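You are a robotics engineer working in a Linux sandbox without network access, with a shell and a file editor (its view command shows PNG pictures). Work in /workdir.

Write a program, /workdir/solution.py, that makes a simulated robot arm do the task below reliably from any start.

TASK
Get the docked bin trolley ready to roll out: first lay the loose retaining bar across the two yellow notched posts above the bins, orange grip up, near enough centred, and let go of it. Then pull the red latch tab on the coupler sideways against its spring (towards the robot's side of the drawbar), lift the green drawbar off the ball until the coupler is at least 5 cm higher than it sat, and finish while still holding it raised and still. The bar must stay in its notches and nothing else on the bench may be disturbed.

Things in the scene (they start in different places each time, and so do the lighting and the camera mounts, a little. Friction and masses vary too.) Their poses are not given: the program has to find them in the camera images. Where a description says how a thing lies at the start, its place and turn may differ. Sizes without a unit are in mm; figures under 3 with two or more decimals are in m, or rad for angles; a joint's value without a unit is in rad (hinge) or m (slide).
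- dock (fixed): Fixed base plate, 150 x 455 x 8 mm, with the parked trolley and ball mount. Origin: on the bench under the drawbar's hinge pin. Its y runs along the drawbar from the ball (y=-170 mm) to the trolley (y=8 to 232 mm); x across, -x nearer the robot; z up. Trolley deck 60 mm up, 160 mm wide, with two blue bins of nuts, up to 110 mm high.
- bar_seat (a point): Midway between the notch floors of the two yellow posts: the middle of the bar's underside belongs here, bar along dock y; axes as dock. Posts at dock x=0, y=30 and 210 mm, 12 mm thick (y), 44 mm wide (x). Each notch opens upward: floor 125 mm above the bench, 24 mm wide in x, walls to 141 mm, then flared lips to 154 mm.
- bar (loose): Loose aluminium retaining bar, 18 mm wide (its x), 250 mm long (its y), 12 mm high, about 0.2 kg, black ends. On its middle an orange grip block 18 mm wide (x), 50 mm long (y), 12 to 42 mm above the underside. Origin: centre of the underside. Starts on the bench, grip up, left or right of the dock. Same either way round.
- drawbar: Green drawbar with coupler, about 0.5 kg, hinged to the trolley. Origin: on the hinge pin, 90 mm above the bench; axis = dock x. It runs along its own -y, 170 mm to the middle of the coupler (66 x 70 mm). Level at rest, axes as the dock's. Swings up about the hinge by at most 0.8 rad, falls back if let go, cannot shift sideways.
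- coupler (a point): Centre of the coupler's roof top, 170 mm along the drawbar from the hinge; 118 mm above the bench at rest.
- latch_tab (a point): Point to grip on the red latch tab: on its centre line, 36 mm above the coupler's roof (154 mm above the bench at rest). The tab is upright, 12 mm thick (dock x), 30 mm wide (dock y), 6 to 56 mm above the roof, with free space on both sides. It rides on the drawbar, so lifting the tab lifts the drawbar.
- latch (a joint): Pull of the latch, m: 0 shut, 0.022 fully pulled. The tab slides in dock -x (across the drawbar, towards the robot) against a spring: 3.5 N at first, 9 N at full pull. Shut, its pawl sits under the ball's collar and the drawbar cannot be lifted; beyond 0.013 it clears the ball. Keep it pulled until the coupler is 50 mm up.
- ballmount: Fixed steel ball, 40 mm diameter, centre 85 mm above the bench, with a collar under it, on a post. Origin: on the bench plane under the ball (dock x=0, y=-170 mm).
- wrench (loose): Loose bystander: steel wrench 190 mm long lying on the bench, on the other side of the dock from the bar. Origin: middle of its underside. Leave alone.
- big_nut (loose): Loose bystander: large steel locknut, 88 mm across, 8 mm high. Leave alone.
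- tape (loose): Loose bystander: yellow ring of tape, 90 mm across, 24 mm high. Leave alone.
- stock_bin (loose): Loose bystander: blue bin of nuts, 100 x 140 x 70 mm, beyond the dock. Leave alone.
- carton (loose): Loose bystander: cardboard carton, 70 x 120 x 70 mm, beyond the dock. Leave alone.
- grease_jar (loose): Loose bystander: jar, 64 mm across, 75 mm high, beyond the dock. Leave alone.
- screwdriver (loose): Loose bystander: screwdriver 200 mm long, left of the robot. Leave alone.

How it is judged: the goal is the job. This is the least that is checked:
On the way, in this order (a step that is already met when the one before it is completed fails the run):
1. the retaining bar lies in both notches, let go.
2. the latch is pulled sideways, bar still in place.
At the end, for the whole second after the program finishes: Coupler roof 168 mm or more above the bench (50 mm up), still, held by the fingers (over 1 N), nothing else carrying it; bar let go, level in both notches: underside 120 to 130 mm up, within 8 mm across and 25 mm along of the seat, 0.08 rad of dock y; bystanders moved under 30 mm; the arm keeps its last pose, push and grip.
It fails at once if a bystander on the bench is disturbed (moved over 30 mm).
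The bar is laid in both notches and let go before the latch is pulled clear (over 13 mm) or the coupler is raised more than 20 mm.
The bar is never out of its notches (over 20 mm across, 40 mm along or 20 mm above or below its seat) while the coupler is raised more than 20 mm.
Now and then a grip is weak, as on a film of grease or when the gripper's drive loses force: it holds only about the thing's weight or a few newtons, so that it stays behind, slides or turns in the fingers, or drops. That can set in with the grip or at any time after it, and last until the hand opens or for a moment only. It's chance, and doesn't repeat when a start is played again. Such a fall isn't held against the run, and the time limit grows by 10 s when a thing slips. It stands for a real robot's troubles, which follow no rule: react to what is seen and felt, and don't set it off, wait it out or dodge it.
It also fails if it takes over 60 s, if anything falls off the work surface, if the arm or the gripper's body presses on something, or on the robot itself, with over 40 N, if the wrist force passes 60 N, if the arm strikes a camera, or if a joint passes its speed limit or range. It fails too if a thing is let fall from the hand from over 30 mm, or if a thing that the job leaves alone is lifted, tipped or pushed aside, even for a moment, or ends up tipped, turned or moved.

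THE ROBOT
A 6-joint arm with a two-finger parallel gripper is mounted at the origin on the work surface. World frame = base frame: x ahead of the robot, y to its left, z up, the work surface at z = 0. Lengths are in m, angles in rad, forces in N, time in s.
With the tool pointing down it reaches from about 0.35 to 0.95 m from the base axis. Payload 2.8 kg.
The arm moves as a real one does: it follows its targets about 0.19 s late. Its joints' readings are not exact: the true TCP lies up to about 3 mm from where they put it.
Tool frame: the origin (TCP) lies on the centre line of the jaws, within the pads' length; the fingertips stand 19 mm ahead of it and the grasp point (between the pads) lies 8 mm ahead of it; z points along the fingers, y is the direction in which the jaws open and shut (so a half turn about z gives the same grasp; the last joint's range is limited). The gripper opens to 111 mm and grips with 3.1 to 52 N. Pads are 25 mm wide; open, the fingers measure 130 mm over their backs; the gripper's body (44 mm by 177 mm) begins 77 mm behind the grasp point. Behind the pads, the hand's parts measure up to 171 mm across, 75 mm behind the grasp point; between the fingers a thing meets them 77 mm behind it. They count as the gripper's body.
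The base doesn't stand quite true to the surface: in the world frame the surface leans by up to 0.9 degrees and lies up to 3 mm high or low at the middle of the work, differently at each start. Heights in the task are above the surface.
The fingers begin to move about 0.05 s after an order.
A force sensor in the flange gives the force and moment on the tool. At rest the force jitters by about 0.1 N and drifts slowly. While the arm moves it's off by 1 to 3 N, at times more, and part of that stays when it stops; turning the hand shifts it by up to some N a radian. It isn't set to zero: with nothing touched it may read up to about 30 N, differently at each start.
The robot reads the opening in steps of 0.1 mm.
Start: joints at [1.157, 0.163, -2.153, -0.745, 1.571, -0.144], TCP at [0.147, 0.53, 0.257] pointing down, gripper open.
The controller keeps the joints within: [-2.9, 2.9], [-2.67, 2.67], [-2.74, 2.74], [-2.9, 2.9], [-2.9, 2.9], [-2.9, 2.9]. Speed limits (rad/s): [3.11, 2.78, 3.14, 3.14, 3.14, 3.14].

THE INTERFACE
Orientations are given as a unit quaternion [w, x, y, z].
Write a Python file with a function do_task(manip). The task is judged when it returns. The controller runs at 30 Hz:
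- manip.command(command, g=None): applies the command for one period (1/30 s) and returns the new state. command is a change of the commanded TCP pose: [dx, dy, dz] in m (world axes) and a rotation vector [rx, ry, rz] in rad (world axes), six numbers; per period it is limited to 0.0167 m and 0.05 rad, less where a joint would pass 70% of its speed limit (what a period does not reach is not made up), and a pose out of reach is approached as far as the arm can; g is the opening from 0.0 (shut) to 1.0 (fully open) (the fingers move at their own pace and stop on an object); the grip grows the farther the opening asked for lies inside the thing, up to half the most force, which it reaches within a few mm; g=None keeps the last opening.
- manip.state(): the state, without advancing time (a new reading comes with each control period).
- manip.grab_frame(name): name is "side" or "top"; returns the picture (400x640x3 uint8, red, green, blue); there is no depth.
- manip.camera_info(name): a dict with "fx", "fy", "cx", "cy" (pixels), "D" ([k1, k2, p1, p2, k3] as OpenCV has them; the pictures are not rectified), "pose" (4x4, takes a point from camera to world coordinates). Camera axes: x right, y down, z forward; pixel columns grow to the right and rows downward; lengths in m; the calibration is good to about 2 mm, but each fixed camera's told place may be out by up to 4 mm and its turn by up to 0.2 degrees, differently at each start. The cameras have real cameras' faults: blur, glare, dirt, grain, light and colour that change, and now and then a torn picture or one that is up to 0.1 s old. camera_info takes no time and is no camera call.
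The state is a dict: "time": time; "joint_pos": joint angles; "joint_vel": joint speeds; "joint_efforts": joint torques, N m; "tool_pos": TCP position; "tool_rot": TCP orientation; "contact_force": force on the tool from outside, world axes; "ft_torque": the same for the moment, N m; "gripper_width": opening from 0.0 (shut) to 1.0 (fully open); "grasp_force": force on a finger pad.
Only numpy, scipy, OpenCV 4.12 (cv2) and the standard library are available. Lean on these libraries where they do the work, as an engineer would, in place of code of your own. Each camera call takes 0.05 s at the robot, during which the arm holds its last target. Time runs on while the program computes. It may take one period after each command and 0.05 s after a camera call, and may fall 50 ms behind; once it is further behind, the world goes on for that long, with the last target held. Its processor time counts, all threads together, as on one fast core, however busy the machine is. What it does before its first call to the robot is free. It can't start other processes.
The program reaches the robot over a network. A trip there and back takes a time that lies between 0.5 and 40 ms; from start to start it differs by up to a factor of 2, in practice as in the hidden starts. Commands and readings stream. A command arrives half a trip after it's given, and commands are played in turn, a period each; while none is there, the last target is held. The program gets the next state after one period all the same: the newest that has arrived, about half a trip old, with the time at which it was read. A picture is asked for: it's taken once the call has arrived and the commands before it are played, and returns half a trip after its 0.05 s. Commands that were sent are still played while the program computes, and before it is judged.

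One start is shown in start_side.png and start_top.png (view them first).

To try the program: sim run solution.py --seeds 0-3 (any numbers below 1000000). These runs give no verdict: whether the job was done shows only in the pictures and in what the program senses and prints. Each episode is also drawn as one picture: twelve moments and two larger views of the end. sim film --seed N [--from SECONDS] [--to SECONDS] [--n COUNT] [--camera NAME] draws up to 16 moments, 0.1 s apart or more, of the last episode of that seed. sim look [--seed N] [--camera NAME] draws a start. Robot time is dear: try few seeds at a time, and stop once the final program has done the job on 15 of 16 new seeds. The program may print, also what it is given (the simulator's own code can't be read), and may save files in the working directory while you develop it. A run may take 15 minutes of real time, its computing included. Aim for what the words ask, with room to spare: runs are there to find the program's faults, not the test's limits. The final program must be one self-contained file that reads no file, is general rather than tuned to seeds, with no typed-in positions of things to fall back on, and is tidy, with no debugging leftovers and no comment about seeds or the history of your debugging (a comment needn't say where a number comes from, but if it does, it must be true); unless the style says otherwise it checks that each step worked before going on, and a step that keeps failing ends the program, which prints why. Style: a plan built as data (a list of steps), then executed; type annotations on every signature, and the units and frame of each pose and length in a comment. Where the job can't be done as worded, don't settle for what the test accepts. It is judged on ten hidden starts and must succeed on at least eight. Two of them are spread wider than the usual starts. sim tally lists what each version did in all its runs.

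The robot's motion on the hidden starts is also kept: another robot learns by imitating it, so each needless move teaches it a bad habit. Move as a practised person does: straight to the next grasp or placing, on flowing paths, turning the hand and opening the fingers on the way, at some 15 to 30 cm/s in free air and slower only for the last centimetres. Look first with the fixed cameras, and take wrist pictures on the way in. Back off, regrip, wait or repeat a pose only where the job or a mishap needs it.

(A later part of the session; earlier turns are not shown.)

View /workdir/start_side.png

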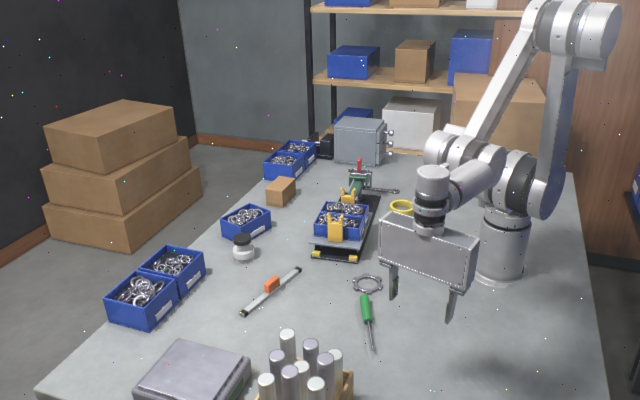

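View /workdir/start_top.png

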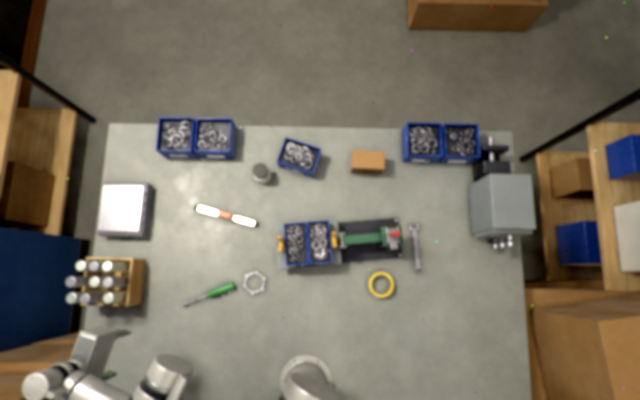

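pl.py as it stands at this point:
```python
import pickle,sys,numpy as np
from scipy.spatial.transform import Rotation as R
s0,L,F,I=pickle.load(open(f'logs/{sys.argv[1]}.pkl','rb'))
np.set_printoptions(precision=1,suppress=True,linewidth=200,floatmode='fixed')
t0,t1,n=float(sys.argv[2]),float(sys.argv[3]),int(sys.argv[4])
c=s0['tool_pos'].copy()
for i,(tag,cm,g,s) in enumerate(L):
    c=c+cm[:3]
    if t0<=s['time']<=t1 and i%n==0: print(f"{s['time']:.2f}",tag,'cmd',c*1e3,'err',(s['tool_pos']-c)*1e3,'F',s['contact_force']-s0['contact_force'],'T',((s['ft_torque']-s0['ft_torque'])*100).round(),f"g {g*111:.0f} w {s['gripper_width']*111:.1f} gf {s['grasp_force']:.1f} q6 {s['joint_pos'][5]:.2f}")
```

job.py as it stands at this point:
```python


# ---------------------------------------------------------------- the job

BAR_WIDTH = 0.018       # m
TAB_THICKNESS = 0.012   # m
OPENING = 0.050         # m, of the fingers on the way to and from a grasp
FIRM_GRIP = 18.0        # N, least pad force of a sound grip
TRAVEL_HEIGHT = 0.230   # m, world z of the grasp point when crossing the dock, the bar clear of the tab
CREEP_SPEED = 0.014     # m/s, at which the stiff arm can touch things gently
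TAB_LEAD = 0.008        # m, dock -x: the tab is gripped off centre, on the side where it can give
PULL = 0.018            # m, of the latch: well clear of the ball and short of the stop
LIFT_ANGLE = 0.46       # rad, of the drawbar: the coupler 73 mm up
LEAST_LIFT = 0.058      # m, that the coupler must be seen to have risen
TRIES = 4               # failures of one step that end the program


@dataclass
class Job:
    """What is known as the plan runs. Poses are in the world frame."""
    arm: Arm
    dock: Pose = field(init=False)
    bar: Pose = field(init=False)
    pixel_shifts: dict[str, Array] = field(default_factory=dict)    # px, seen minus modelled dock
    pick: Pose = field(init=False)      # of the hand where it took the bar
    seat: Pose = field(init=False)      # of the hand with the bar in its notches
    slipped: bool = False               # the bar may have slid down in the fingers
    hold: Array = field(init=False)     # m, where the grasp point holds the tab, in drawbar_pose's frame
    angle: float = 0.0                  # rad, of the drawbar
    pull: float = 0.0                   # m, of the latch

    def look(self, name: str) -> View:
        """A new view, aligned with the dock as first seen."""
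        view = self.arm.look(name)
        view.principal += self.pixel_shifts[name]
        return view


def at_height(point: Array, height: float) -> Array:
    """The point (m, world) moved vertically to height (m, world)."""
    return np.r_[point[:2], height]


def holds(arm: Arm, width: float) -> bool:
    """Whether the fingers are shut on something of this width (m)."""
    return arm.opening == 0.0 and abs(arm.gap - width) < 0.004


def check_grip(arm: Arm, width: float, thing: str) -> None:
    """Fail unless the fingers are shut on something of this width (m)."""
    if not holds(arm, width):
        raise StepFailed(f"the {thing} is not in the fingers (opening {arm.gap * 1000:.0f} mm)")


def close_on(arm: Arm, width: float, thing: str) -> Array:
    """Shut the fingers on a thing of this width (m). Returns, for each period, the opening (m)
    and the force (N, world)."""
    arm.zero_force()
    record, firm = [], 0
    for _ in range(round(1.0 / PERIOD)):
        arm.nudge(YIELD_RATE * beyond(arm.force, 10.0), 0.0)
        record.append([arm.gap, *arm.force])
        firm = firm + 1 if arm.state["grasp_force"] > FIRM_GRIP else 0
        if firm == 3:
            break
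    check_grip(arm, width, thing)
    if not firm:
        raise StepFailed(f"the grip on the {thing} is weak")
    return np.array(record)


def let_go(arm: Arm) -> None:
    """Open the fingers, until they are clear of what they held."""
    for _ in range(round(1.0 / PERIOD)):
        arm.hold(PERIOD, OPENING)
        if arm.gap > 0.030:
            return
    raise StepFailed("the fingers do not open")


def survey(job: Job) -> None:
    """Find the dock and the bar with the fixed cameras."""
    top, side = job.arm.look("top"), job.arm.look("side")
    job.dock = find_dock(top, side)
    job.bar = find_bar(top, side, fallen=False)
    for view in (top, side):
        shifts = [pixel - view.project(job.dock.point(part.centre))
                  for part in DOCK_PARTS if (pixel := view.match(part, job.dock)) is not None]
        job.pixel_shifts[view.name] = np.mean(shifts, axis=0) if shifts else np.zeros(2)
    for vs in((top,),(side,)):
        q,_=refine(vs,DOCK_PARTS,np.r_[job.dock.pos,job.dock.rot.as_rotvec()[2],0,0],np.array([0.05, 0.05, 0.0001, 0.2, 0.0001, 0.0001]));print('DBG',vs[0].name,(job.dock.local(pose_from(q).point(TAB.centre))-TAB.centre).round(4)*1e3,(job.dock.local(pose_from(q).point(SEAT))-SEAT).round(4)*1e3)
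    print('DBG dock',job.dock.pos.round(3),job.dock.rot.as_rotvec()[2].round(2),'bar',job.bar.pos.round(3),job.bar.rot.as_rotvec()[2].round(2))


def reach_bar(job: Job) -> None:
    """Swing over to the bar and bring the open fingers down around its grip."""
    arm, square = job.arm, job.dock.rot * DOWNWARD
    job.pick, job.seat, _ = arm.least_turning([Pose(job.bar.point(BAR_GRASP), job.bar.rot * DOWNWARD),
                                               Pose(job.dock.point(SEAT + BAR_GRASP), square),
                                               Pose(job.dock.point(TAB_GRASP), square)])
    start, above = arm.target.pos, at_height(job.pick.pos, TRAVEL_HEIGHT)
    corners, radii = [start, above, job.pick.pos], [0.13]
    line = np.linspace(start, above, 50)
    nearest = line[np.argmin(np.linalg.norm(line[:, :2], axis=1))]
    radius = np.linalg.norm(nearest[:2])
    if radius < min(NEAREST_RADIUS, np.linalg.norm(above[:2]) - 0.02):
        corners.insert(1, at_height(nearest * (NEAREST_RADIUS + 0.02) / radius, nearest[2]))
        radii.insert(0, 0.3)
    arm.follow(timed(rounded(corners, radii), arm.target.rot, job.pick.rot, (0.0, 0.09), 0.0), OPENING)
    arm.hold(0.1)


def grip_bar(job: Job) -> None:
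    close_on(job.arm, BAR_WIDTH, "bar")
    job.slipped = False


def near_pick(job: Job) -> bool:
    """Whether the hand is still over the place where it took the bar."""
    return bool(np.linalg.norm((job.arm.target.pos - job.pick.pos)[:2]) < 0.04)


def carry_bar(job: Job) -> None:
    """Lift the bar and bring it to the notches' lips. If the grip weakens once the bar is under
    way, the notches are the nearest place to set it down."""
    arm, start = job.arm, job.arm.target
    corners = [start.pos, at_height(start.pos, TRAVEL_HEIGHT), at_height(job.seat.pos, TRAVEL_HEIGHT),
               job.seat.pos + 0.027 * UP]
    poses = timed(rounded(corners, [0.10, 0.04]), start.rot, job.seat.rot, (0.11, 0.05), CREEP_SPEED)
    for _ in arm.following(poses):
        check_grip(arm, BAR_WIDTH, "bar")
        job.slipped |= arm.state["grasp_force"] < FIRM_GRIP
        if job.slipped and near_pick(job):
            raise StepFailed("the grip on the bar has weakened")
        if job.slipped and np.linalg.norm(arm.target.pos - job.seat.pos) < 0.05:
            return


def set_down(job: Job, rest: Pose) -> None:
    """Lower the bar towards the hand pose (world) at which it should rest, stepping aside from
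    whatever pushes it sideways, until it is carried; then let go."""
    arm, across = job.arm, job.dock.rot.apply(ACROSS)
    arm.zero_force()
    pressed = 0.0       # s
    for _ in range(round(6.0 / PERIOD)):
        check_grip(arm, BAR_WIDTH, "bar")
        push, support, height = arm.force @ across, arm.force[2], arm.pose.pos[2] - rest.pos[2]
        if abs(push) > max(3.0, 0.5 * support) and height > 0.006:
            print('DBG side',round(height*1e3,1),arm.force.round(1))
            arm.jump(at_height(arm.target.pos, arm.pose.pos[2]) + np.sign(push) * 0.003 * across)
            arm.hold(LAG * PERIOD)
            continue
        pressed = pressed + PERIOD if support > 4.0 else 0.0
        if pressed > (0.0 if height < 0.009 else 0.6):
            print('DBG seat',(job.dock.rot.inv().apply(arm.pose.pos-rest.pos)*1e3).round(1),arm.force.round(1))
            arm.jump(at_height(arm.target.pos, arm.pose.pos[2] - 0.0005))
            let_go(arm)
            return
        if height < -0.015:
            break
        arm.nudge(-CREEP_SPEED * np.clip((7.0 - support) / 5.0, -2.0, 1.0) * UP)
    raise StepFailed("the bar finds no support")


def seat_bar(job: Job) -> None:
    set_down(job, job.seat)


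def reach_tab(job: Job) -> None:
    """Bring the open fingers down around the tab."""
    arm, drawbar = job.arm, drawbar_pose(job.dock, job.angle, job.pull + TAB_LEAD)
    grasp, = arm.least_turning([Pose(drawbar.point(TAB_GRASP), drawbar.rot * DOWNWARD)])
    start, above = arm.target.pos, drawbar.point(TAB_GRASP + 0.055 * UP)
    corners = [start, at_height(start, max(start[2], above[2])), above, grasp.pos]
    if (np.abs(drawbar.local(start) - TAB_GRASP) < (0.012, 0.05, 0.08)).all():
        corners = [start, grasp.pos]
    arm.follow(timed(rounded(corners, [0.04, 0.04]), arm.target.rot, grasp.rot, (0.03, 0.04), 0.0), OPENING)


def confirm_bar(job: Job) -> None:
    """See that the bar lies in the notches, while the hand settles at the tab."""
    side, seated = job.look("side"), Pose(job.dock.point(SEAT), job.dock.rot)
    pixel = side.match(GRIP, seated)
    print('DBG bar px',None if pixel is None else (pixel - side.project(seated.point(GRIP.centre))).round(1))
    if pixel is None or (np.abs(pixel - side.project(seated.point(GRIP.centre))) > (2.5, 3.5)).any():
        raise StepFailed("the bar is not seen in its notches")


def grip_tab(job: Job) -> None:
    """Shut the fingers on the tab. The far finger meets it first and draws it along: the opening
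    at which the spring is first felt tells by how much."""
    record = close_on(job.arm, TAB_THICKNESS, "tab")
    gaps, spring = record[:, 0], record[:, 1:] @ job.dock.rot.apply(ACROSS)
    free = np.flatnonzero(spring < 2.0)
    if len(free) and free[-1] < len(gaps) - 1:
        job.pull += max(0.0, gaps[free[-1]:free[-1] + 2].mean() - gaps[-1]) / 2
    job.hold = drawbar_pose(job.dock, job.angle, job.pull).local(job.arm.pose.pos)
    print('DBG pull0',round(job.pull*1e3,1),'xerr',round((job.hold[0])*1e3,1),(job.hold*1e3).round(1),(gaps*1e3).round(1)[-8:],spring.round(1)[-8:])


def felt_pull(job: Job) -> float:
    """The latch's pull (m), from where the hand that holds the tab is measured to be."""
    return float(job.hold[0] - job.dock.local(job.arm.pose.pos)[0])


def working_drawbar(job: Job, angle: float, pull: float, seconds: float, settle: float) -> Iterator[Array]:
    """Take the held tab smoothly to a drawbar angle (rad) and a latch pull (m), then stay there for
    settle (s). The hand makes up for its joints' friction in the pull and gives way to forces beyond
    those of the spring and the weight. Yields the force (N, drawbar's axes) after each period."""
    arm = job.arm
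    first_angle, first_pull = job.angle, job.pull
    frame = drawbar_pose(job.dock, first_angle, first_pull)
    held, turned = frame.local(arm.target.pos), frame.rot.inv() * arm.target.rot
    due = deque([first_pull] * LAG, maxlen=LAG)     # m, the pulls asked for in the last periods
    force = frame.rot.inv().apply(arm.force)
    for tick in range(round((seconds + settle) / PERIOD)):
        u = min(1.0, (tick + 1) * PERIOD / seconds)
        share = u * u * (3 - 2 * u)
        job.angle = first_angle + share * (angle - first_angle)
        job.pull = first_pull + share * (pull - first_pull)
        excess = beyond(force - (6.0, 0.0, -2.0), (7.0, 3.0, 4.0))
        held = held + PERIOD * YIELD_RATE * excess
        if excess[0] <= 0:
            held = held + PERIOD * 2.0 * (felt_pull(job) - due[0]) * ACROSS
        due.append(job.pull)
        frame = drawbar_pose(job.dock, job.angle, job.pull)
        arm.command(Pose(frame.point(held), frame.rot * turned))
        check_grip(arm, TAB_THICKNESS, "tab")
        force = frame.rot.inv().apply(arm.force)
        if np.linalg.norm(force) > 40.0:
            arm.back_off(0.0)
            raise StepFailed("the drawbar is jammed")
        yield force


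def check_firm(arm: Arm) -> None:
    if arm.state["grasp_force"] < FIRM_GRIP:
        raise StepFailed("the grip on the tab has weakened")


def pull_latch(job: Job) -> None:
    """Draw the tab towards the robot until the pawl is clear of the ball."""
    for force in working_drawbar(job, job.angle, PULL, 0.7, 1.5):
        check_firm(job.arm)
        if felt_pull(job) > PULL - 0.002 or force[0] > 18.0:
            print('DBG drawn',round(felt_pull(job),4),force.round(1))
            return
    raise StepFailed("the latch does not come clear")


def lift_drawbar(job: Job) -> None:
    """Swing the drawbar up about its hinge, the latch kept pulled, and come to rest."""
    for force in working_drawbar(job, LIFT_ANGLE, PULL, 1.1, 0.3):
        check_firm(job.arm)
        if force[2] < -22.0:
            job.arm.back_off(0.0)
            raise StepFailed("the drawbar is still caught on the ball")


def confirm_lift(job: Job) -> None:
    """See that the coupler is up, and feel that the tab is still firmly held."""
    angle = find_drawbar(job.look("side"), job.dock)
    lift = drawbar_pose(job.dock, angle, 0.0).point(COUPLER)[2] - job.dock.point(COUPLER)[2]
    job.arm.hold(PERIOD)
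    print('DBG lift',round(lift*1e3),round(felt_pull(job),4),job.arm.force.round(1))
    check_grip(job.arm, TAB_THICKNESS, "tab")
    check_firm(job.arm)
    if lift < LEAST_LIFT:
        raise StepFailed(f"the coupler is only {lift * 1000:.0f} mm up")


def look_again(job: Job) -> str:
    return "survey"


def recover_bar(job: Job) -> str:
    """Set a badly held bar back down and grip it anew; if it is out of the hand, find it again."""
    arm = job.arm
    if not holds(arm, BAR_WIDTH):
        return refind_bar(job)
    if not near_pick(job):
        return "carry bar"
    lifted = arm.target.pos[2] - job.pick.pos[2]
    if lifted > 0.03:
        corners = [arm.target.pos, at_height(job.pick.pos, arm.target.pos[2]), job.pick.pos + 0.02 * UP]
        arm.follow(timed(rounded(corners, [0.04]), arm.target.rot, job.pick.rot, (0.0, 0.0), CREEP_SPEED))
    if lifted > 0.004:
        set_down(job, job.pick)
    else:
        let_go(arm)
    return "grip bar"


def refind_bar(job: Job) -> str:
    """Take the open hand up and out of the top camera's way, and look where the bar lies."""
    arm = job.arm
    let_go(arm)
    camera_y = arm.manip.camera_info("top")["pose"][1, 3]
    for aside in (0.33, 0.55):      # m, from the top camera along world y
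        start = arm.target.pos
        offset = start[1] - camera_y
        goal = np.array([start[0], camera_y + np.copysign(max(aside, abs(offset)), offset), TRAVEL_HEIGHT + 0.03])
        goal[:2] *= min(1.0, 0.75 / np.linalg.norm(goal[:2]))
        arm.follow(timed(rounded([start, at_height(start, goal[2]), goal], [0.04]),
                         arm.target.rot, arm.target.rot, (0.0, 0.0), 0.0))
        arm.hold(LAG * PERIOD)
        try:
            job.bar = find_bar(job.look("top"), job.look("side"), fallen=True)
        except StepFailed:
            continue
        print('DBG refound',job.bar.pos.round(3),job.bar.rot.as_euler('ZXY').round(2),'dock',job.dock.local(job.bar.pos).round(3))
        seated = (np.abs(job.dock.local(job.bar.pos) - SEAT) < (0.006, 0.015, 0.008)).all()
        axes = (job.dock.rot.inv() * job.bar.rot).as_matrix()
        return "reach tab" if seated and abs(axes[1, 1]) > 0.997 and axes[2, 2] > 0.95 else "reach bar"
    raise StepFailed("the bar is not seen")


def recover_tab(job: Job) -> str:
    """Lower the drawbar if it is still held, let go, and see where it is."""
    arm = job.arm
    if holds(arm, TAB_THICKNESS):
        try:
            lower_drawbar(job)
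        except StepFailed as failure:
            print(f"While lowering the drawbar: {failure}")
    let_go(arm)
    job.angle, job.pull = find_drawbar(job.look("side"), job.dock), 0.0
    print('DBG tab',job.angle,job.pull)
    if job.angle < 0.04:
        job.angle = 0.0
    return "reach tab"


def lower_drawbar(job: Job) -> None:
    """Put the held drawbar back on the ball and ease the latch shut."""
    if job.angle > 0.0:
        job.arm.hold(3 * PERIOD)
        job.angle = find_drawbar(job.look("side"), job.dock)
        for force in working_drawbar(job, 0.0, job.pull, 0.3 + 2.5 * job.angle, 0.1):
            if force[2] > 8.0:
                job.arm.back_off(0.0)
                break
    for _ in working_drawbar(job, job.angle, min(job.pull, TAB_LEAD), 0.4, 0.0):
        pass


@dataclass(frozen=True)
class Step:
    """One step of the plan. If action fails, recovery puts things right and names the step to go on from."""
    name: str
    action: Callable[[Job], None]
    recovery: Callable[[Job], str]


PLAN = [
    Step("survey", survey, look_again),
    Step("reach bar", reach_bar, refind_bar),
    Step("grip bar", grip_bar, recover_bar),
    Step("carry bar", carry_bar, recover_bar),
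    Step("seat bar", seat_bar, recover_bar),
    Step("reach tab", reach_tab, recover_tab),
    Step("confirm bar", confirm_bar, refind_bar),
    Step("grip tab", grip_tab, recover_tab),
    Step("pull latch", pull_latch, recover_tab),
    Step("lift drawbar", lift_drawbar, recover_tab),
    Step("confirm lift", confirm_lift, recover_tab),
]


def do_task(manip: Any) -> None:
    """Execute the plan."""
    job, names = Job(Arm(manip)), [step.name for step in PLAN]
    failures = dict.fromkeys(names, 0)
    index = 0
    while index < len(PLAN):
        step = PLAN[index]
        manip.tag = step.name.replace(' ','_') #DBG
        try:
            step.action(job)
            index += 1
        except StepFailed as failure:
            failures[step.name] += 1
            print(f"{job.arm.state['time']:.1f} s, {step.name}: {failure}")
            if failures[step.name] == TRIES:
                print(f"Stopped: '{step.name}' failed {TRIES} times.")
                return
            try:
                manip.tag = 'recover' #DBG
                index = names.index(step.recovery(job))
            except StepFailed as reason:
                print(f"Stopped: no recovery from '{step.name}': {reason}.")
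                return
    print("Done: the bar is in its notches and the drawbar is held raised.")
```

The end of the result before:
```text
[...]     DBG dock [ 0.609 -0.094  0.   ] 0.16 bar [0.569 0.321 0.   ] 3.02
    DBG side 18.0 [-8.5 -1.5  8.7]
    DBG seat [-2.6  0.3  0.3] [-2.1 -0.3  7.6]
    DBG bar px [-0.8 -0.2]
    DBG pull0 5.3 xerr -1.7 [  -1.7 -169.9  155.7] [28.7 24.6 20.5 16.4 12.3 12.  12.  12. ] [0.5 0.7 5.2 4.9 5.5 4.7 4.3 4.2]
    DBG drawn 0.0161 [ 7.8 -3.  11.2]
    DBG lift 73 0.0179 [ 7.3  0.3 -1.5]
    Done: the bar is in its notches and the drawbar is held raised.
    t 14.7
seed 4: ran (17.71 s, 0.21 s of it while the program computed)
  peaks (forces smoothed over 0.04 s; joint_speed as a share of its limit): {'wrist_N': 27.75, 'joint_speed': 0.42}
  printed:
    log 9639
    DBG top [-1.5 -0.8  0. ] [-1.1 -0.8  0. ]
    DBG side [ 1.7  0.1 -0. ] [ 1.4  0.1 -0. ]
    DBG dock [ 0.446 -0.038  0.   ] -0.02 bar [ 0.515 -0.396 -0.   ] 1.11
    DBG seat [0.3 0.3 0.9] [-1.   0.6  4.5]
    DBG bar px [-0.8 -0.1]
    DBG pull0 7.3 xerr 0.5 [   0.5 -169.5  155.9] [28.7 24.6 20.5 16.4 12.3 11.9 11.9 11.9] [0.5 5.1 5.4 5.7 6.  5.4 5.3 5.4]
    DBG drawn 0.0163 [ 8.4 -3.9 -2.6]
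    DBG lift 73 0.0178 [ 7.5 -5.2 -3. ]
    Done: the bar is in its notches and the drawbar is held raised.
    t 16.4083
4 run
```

```bash
cd /workdir; python3 pl.py 4720 6.3 9.8 1 | cut -c1-100 | awk 'NR%1==0' | head -110; cp job.py job_g.py; python3 - <<'E'
s=open('/workdir/job_g.py').read()
s=s.replace("""def seat_bar(job: Job) -> None:
""","""def seat_bar(job: Job) -> None:
    job.arm.hold(.2);job.arm.manip.tag='glance';job.arm.hold(PERIOD);job.look('side');job.look('top');job.arm.hold(PERIOD);job.arm.manip.tag='seat'
""");open('/workdir/job_g.py','w').write(s)
E
cat head.py perc.py mot.py job_g.py log.py > dev.py; sim run dev.py --seeds 2,5,6,7 | grep -v picture
```

```text
6.32 carry_bar cmd [485.5   2.5 190.3] err [ 3.1  2.3 14.9] F [ 0.5 -0.5 -2.1] T [1.0 0.0 0.0] g 0 w
6.35 carry_bar cmd [485.5   2.5 189.3] err [ 3.0  2.0 13.5] F [ 0.0  0.3 -1.9] T [ 1.0 -1.0 -0.0] g 
6.38 carry_bar cmd [485.5   2.5 188.5] err [ 2.7  1.8 12.2] F [-0.1 -0.0 -2.2] T [ 1.0 -1.0 -0.0] g 
6.42 carry_bar cmd [485.5   2.5 187.7] err [ 2.4  1.6 10.8] F [ 0.1  0.2 -2.1] T [ 1.0 -0.0 -0.0] g 
6.45 carry_bar cmd [485.5   2.5 187.1] err [2.0 1.4 9.5] F [-0.2 -0.1 -1.7] T [ 1.0  0.0 -1.0] g 0 w
6.48 carry_bar cmd [485.5   2.5 186.5] err [1.7 1.3 8.2] F [-0.2  0.0 -2.1] T [ 2.0  1.0 -1.0] g 0 w
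6.52 carry_bar cmd [485.5   2.5 186.0] err [1.4 1.1 7.2] F [-0.4 -0.6 -2.1] T [ 1.0 -0.0 -1.0] g 0 w
6.55 seat_bar cmd [485.5   2.5 185.5] err [1.2 1.0 6.3] F [ 0.4 -0.3 -2.1] T [1.0 1.0 0.0] g 0 w 17.
6.58 seat_bar cmd [485.5   2.5 185.1] err [1.0 0.9 5.7] F [ 0.3 -0.3 -2.3] T [ 1.0 -0.0  0.0] g 0 w 
6.62 seat_bar cmd [485.5   2.5 184.6] err [0.9 0.8 5.1] F [-0.3 -0.3 -2.3] T [1.0 0.0 0.0] g 0 w 17.
6.65 seat_bar cmd [485.5   2.5 184.1] err [0.8 0.7 4.8] F [-0.0 -0.0 -2.2] T [ 1.0 -1.0  0.0] g 0 w 
6.68 seat_bar cmd [485.5   2.5 183.7] err [0.7 0.6 4.5] F [-0.0 -0.0 -2.4] T [1.0 1.0 0.0] g 0 w 17.
6.72 seat_bar cmd [485.5   2.5 183.2] err [0.7 0.6 4.3] F [ 0.7  0.1 -2.5] T [ 1.0  0.0 -0.0] g 0 w 
6.75 seat_bar cmd [485.5   2.5 182.7] err [0.6 0.5 4.1] F [ 0.8  0.1 -2.0] T [ 1.0 -0.0  0.0] g 0 w 
6.78 seat_bar cmd [485.5   2.5 182.3] err [0.6 0.5 4.1] F [ 0.6 -0.5 -2.1] T [ 1.0  0.0 -1.0] g 0 w 
6.82 seat_bar cmd [485.5   2.5 181.8] err [0.6 0.4 4.0] F [ 0.9  0.1 -1.6] T [ 1.0  0.0 -0.0] g 0 w 
6.85 seat_bar cmd [485.5   2.5 181.3] err [0.5 0.4 3.9] F [ 0.6 -0.3 -1.5] T [ 1.0 -0.0 -0.0] g 0 w 
6.88 seat_bar cmd [485.5   2.5 180.9] err [0.5 0.4 3.8] F [ 0.7  0.0 -1.5] T [ 1.0 -1.0  0.0] g 0 w 
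6.92 seat_bar cmd [485.5   2.5 180.4] err [0.4 0.4 3.7] F [ 0.4 -0.0 -1.6] T [ 2.0 -1.0 -0.0] g 0 w 
6.95 seat_bar cmd [485.5   2.5 179.9] err [0.4 0.4 3.6] F [-0.6  0.3 -1.0] T [11.0 15.0  8.0] g 0 w 
6.98 seat_bar cmd [485.5   2.5 179.5] err [0.3 0.4 3.5] F [-2.3  0.1  1.1] T [21.0 51.0 19.0] g 0 w 
7.02 seat_bar cmd [485.5   2.5 179.1] err [0.3 0.5 3.3] F [-8.7  1.1  7.9] T [ 45.0 186.0  17.0] g 0
7.05 seat_bar cmd [482.6   3.1 182.4] err [ 3.0 -0.0 -0.6] F [-15.0   2.6  14.1] T [ 73.0 316.0  14.
7.08 seat_bar cmd [482.6   3.1 182.4] err [ 2.7  0.1 -1.2] F [-14.0   2.7  12.6] T [ 72.0 291.0  15.
7.12 seat_bar cmd [482.6   3.1 182.4] err [ 2.2  0.1 -1.6] F [-5.0  0.9  3.4] T [ 38.0 104.0  17.0] 
7.15 seat_bar cmd [482.6   3.1 182.4] err [ 1.8  0.2 -1.9] F [-2.0  0.6  0.6] T [23.0 45.0 16.0] g 0
7.18 seat_bar cmd [482.6   3.1 182.4] err [ 1.4  0.2 -2.2] F [-1.4  0.3 -0.3] T [17.0 20.0  9.0] g 0
7.22 seat_bar cmd [482.6   3.1 182.4] err [ 1.0  0.3 -2.5] F [-0.6  0.3 -1.2] T [8.0 9.0 4.0] g 0 w 
7.25 seat_bar cmd [482.6   3.1 182.4] err [ 0.8  0.3 -2.6] F [-0.7 -0.1 -1.8] T [3.0 2.0 1.0] g 0 w 
7.28 seat_bar cmd [482.6   3.1 182.0] err [ 0.6  0.4 -2.2] F [-0.6 -0.1 -1.9] T [ 1.0 -0.0  0.0] g 0
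7.32 seat_bar cmd [482.6   3.1 181.5] err [ 0.5  0.4 -1.6] F [-0.8 -0.2 -2.1] T [ 0.0 -1.0  1.0] g 0
7.35 seat_bar cmd [482.6   3.1 181.0] err [ 0.4  0.4 -0.9] F [-0.4  0.4 -2.0] T [ 1.0 -0.0  0.0] g 0
7.38 seat_bar cmd [482.6   3.1 180.6] err [ 0.4  0.4 -0.1] F [ 0.2  0.3 -2.0] T [ 1.0 -1.0  0.0] g 0
7.42 seat_bar cmd [482.6   3.1 180.1] err [0.3 0.4 0.5] F [ 0.3  0.2 -2.0] T [ 1.0 -1.0 -0.0] g 0 w 
7.45 seat_bar cmd [482.6   3.1 179.6] err [0.1 0.4 1.1] F [ 0.1  0.2 -2.0] T [ 1.0 -2.0  1.0] g 0 w 
7.48 seat_bar cmd [482.6   3.1 179.2] err [-0.1  0.5  1.3] F [-0.0  0.3 -2.4] T [ 1.0 -1.0  0.0] g 0
7.52 seat_bar cmd [482.6   3.1 178.7] err [-0.3  0.5  1.7] F [-0.1  0.1 -2.7] T [2.0 2.0 0.0] g 0 w 
7.55 seat_bar cmd [482.6   3.1 178.2] err [-0.3  0.5  2.2] F [-0.2 -0.1 -2.1] T [ 2.0 -0.0 -1.0] g 0
7.58 seat_bar cmd [482.6   3.1 177.8] err [-0.1  0.5  3.0] F [ 0.2  0.0 -1.9] T [ 1.0 -1.0 -0.0] g 0
7.62 seat_bar cmd [482.6   3.1 177.3] err [0.2 0.4 3.8] F [ 0.1 -0.5 -2.0] T [ 1.0 -1.0  1.0] g 0 w 
7.65 seat_bar cmd [482.6   3.1 176.8] err [0.4 0.4 4.6] F [-0.3 -0.4 -2.4] T [ 1.0  0.0 -1.0] g 0 w 
7.68 seat_bar cmd [482.6   3.1 176.4] err [0.6 0.4 5.3] F [-0.1 -0.7 -2.3] T [ 2.0  1.0 -0.0] g 0 w 
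7.72 seat_bar cmd [482.6   3.1 175.9] err [0.8 0.3 5.9] F [ 0.2 -0.2 -2.7] T [ 1.0  1.0 -1.0] g 0 w 
7.75 seat_bar cmd [482.6   3.1 175.4] err [0.9 0.3 6.2] F [ 0.0 -0.2 -2.6] T [2.0 0.0 0.0] g 0 w 17.
7.78 seat_bar cmd [482.6   3.1 175.0] err [0.9 0.3 6.1] F [-0.5 -0.1 -2.4] T [ 1.0 -0.0 -0.0] g 0 w 
7.82 seat_bar cmd [482.6   3.1 174.5] err [0.8 0.3 5.8] F [-0.2 -0.0 -2.1] T [1.0 1.0 0.0] g 0 w 17.
7.85 seat_bar cmd [482.6   3.1 174.0] err [0.7 0.4 5.4] F [-2.3  0.2 -0.1] T [23.0 41.0 15.0] g 0 w 
7.88 seat_bar cmd [482.6   3.1 173.6] err [0.5 0.4 4.9] F [-13.4   1.8  11.8] T [ 65.0 277.0  14.0] 
7.92 seat_bar cmd [479.7   3.7 178.4] err [ 3.0 -0.1 -1.0] F [-21.9   3.9  21.0] T [102.0 466.0  12.
7.95 seat_bar cmd [479.7   3.7 178.4] err [ 2.5 -0.0 -2.0] F [-20.0   3.9  18.8] T [102.0 419.0  12.
7.98 seat_bar cmd [479.7   3.7 178.4] err [ 1.9  0.1 -2.5] F [-9.3  2.0  8.1] T [ 62.0 199.0  16.0] 
8.02 seat_bar cmd [479.7   3.7 178.4] err [ 1.6  0.1 -2.7] F [-6.5  0.9  5.0] T [ 44.0 143.0  16.0] 
8.05 seat_bar cmd [479.7   3.7 178.4] err [ 1.4  0.1 -2.8] F [-4.2  0.9  3.0] T [36.0 97.0 17.0] g 0
8.08 seat_bar cmd [479.7   3.7 178.4] err [ 1.3  0.1 -2.9] F [-2.0  0.9  0.8] T [28.0 47.0 16.0] g 0
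8.12 seat_bar cmd [479.7   3.7 178.4] err [ 1.2  0.1 -2.8] F [-1.0  0.6 -1.0] T [16.0 31.0 13.0] g 0
8.15 seat_bar cmd [479.7   3.7 177.9] err [ 1.2  0.1 -1.9] F [ 0.1 -0.2 -1.7] T [ 5.0 10.0  4.0] g 0
8.18 seat_bar cmd [479.7   3.7 177.5] err [ 1.3  0.1 -0.9] F [ 0.2 -0.5 -2.0] T [ 1.0  0.0 -0.0] g 0
8.22 seat_bar cmd [479.7   3.7 177.0] err [1.3 0.1 0.1] F [ 0.1 -0.2 -2.2] T [1.0 0.0 1.0] g 0 w 17.
8.25 seat_bar cmd [479.7   3.7 176.5] err [1.4 0.1 1.1] F [-0.1  0.1 -2.0] T [ 1.0 -1.0 -0.0] g 0 w 
8.28 seat_bar cmd [479.7   3.7 176.1] err [1.4 0.1 1.8] F [ 0.1 -0.2 -2.1] T [ 2.0 -0.0 -0.0] g 0 w 
8.32 seat_bar cmd [479.7   3.7 175.6] err [1.2 0.1 2.4] F [ 0.2 -0.2 -2.3] T [ 1.0 -0.0 -0.0] g 0 w 
8.35 seat_bar cmd [479.7   3.7 175.1] err [1.0 0.1 2.7] F [ 0.1 -0.1 -2.3] T [1.0 1.0 1.0] g 0 w 17.
8.38 seat_bar cmd [479.7   3.7 174.7] err [0.8 0.2 3.0] F [ 0.0 -0.3 -2.0] T [ 1.0  0.0 -1.0] g 0 w 
8.42 seat_bar cmd [479.7   3.7 174.2] err [0.5 0.2 3.2] F [ 0.5 -0.3 -2.3] T [ 1.0 -0.0 -0.0] g 0 w 
8.45 seat_bar cmd [479.7   3.7 173.7] err [0.3 0.3 3.5] F [ 0.9 -0.4 -2.4] T [1.0 1.0 0.0] g 0 w 17.
8.48 seat_bar cmd [479.7   3.7 173.3] err [0.1 0.3 3.8] F [ 0.8 -0.4 -2.2] T [ 2.0 -0.0  0.0] g 0 w 
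8.52 seat_bar cmd [479.7   3.7 172.8] err [-0.2  0.3  4.1] F [ 0.6 -0.5 -2.3] T [ 2.0  1.0 -1.0] g 0
8.55 seat_bar cmd [479.7   3.7 172.3] err [-0.4  0.4  4.4] F [ 0.3 -0.4 -2.7] T [ 2.0  3.0 -0.0] g 0
8.58 seat_bar cmd [479.7   3.7 171.9] err [-0.4  0.4  4.7] F [ 0.1 -0.4 -2.6] T [ 2.0  2.0 -1.0] g 0
8.62 seat_bar cmd [479.7   3.7 171.4] err [-0.1  0.3  5.0] F [ 0.1 -0.8 -2.2] T [ 1.0 -0.0 -2.0] g 0
8.65 seat_bar cmd [479.7   3.7 170.9] err [0.1 0.3 5.0] F [ 0.5 -0.7 -1.8] T [ 1.0 -2.0 -1.0] g 0 w 
8.68 seat_bar cmd [479.7   3.7 170.5] err [0.2 0.3 4.9] F [ 0.4 -0.3 -1.9] T [ 1.0 -2.0 -0.0] g 0 w 
8.72 seat_bar cmd [479.7   3.7 170.0] err [0.1 0.3 4.5] F [ 0.2 -0.5 -2.4] T [ 2.0 -0.0 -1.0] g 0 w 
8.75 seat_bar cmd [479.7   3.7 169.5] err [0.1 0.3 4.1] F [ 0.2 -0.7 -2.5] T [-3.0  5.0  1.0] g 0 w 
8.78 seat_bar cmd [479.7   3.7 169.1] err [0.0 0.3 3.7] F [ 0.3 -0.5 -2.5] T [ 1.0  0.0 -1.0] g 0 w 
8.82 seat_bar cmd [479.7   3.7 168.6] err [-0.0  0.3  3.4] F [ 0.7 -0.8 -2.0] T [ 2.0 -1.0 -1.0] g 0
8.85 seat_bar cmd [479.7   3.7 168.1] err [-0.1  0.3  3.2] F [ 0.2 -0.2 -1.6] T [ 2.0 -1.0 -1.0] g 0
8.88 seat_bar cmd [479.7   3.7 167.7] err [-0.1  0.3  3.1] F [ 0.4 -0.2 -2.0] T [ 1.0 -0.0  0.0] g 0
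8.92 seat_bar cmd [479.7   3.7 167.2] err [-0.0  0.3  3.0] F [ 0.5 -0.5 -2.1] T [ 1.0 -0.0 -1.0] g 0
8.95 seat_bar cmd [479.7   3.7 166.7] err [-0.0  0.3  3.0] F [ 0.4  0.2 -2.4] T [ 5.0 -1.0 -1.0] g 0
8.98 seat_bar cmd [479.7   3.7 166.3] err [-0.0  0.2  3.0] F [ 0.3 -0.1 -1.8] T [1.0 4.0 2.0] g 0 w 
9.02 seat_bar cmd [479.7   3.7 165.8] err [0.0 0.1 3.0] F [-0.3 -0.2 -1.6] T [4.0 7.0 3.0] g 0 w 17.
9.05 seat_bar cmd [479.7   3.7 165.3] err [0.0 0.1 3.0] F [-0.2 -0.3 -1.8] T [4.0 9.0 4.0] g 0 w 17.
9.08 seat_bar cmd [479.7   3.7 164.9] err [0.0 0.1 3.0] F [-0.3  0.3 -1.9] T [ 5.0 12.0  5.0] g 0 w 
9.12 seat_bar cmd [479.7   3.7 164.4] err [0.0 0.1 3.0] F [-0.5  0.3 -1.2] T [ 5.0 14.0  6.0] g 0 w 
9.15 seat_bar cmd [479.7   3.7 163.9] err [0.0 0.2 3.0] F [-0.5 -0.5 -1.9] T [ 6.0 16.0  7.0] g 0 w 
9.18 seat_bar cmd [479.7   3.7 163.5] err [0.0 0.1 3.1] F [-0.7 -0.3 -1.9] T [ 7.0 18.0  8.0] g 0 w 
9.22 seat_bar cmd [479.7   3.7 163.0] err [0.0 0.1 3.0] F [-0.9 -0.2 -2.0] T [ 7.0 19.0  8.0] g 0 w 
9.25 seat_bar cmd [479.7   3.7 162.5] err [0.0 0.2 3.0] F [-0.8 -0.1 -2.0] T [ 8.0 22.0  9.0] g 0 w 
9.28 seat_bar cmd [479.7   3.7 162.1] err [0.0 0.1 3.0] F [-0.8 -0.5 -1.9] T [ 8.0 23.0 10.0] g 0 w 
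9.32 seat_bar cmd [479.7   3.7 161.6] err [0.0 0.1 3.0] F [-1.4 -0.2 -1.7] T [ 9.0 24.0 10.0] g 0 w 
9.35 seat_bar cmd [479.7   3.7 161.1] err [0.0 0.1 3.0] F [-0.9  0.2 -1.4] T [ 9.0 26.0 12.0] g 0 w 
9.38 seat_bar cmd [479.7   3.7 160.7] err [0.1 0.1 3.0] F [-1.8  0.1 -1.3] T [10.0 27.0 12.0] g 0 w 
9.42 seat_bar cmd [479.7   3.7 160.2] err [0.1 0.2 3.0] F [-1.8 -0.1 -1.5] T [10.0 28.0 12.0] g 0 w 
9.45 seat_bar cmd [479.7   3.7 159.7] err [0.1 0.2 3.0] F [-1.7 -0.0 -1.5] T [11.0 30.0 12.0] g 0 w 
9.48 seat_bar cmd [479.7   3.7 159.3] err [0.1 0.2 3.0] F [-2.0  0.1 -1.3] T [10.0 32.0 14.0] g 0 w 
9.52 seat_bar cmd [479.7   3.7 158.8] err [0.1 0.1 3.0] F [-1.9 -0.3 -1.2] T [12.0 33.0 14.0] g 0 w 
9.55 seat_bar cmd [479.7   3.7 158.3] err [0.1 0.1 3.0] F [-2.0 -0.0 -1.3] T [12.0 33.0 14.0] g 0 w 
9.58 seat_bar cmd [479.7   3.7 157.9] err [0.1 0.1 3.0] F [-1.8  0.0 -1.4] T [11.0 35.0 16.0] g 0 w 
9.62 seat_bar cmd [479.7   3.7 157.4] err [0.1 0.1 3.0] F [-2.1  0.2 -1.3] T [12.0 37.0 17.0] g 0 w 
9.65 seat_bar cmd [479.7   3.7 156.9] err [0.1 0.2 3.0] F [-1.7 -0.0 -0.9] T [12.0 38.0 17.0] g 0 w 
9.68 seat_bar cmd [479.7   3.7 156.5] err [0.1 0.1 3.0] F [-1.6  0.3 -1.1] T [13.0 40.0 17.0] g 0 w 
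9.72 seat_bar cmd [479.7   3.7 156.0] err [0.1 0.1 3.0] F [-1.6  0.2 -0.7] T [13.0 41.0 17.0] g 0 w 
9.75 seat_bar cmd [479.7   3.7 155.5] err [0.1 0.1 3.0] F [-1.9  0.2 -0.9] T [13.0 41.0 18.0] g 0 w 
9.78 seat_bar cmd [479.7   3.7 155.1] err [0.1 0.1 3.1] F [-5.2 -0.2  5.3] T [21.0 93.0 22.0] g 0 w 
seed 2: stopped at 10.86 s: the force at the wrist passed 60 N (10.86 s, 0.53 s of it while the program computed)
  peaks (forces smoothed over 0.04 s; joint_speed as a share of its limit): {'wrist_N': 60.75, 'joint_speed': 0.22}
  printed:
    log 4720
    DBG top [-1.6 -2.6  0. ] [-1.9 -2.6  0. ]
    DBG side [ 0.4  5.3 -0. ] [-0.4  5.3 -0. ]
    DBG dock [ 0.461 -0.115 -0.001] -0.21 bar [0.533 0.369 0.   ] 2.88
    DBG side 23.4 [-5.   0.6  5.6]
    DBG side 19.5 [-13.8   2.6  15.4]
    DBG seat [-5.7  0.1 -0.9] [-25.4   2.4  32.6]
seed 5: ran (18.18 s, 0.33 s of it while the program computed)
  peaks (forces smoothed over 0.04 s; joint_speed as a share of its limit): {'wrist_N': 26.86, 'joint_speed': 0.26}
  printed:
    log 3958
    DBG top [-0.7 -0.8  0. ] [-0.1 -0.8  0. ]
    DBG side [ 0.7 -2.6 -0. ] [ 1.1 -2.6 -0. ]
    DBG dock [ 0.562  0.069 -0.   ] -0.05 bar [ 0.52  -0.338 -0.001] -0.01
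    DBG side 10.8 [-3.2  0.4  3.7]
    DBG seat [-1.9 -0.2  8.5] [0.9 0.2 4.2]
    DBG bar px [-0.1 -0.4]
    DBG pull0 5.3 xerr -1.7 [  -1.7 -169.6  155.8] [28.7 24.6 20.5 16.4 12.3 11.9 11.9 11.9] [ 0.  -0.1  4.9  4.9  5.   4.3  4.1  4. ]
    DBG drawn 0.0161 [ 7.7 -1.2  7.4]
    DBG lift 73 0.0179 [ 7.2 -3.3 -0. ]
    Done: the bar is in its notches and the drawbar is held raised.
    t 16.8833
seed 6: ran (18.59 s, 0.35 s of it while the program computed)
  peaks (forces smoothed over 0.04 s; joint_speed as a share of its limit): {'wrist_N': 27.76, 'joint_speed': 0.27}
  printed:
    log 5301
    DBG top [-0.6  1.   0. ] [-1.4  1.   0. ]
    DBG side [ 1.2 -6.6 -0. ] [ 2.6 -6.6 -0. ]
    DBG dock [0.579 0.14  0.002] 0.17 bar [ 0.533 -0.317  0.   ] 0.67
    DBG seat [0.5 0.3 1.6] [-1.8 -0.1  7.5]
    DBG bar px [-1.8  0.7]
    DBG pull0 5.8 xerr -1.1 [  -1.1 -169.8  155.8] [29.7 25.6 21.5 17.4 13.4 11.9 11.9 11.9] [-0.2 -0.   3.6  4.4  4.8  4.4  4.5  4.2]
    DBG drawn 0.0166 [ 9.  -0.1  9.5]
    DBG lift 70 0.019 [ 8.4 -3.1  1.3]
    Done: the bar is in its notches and the drawbar is held raised.
    t 17.2833
seed 7: ran (18.12 s, 0.42 s of it while the program computed)
  peaks (forces smoothed over 0.04 s; joint_speed as a share of its limit): {'wrist_N': 31.42, 'joint_speed': 0.4}
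  printed:
    log 6807
    DBG top [-3.   0.1  0. ] [-2.   0.1  0. ]
    DBG side [ 3.6 -4.9 -0. ] [ 3.2 -4.9 -0. ]
    DBG dock [0.54  0.006 0.001] 0.17 bar [ 0.429 -0.295 -0.001] 0.97
    DBG side 24.0 [-3.4 -0.7  3.7]
    DBG seat [-2.3  0.5  5.8] [-2.5 -1.7 10.9]
    DBG bar px [-0.9  0.1]
    DBG pull0 3.8 xerr -3.3 [  -3.3 -169.8  155.6] [29.7 25.6 21.5 17.4 13.4 11.9 11.9 11.9] [0.2 0.3 0.2 4.7 5.3 4.4 4.5 4.3]
    DBG drawn 0.0167 [ 8.8 -5.   4.8]
    DBG lift 72 0.0178 [ 8.7 -1.1 -0.3]
    Done: the bar is in its notches and the drawbar is held raised.
    t 16.8167
4 run
```

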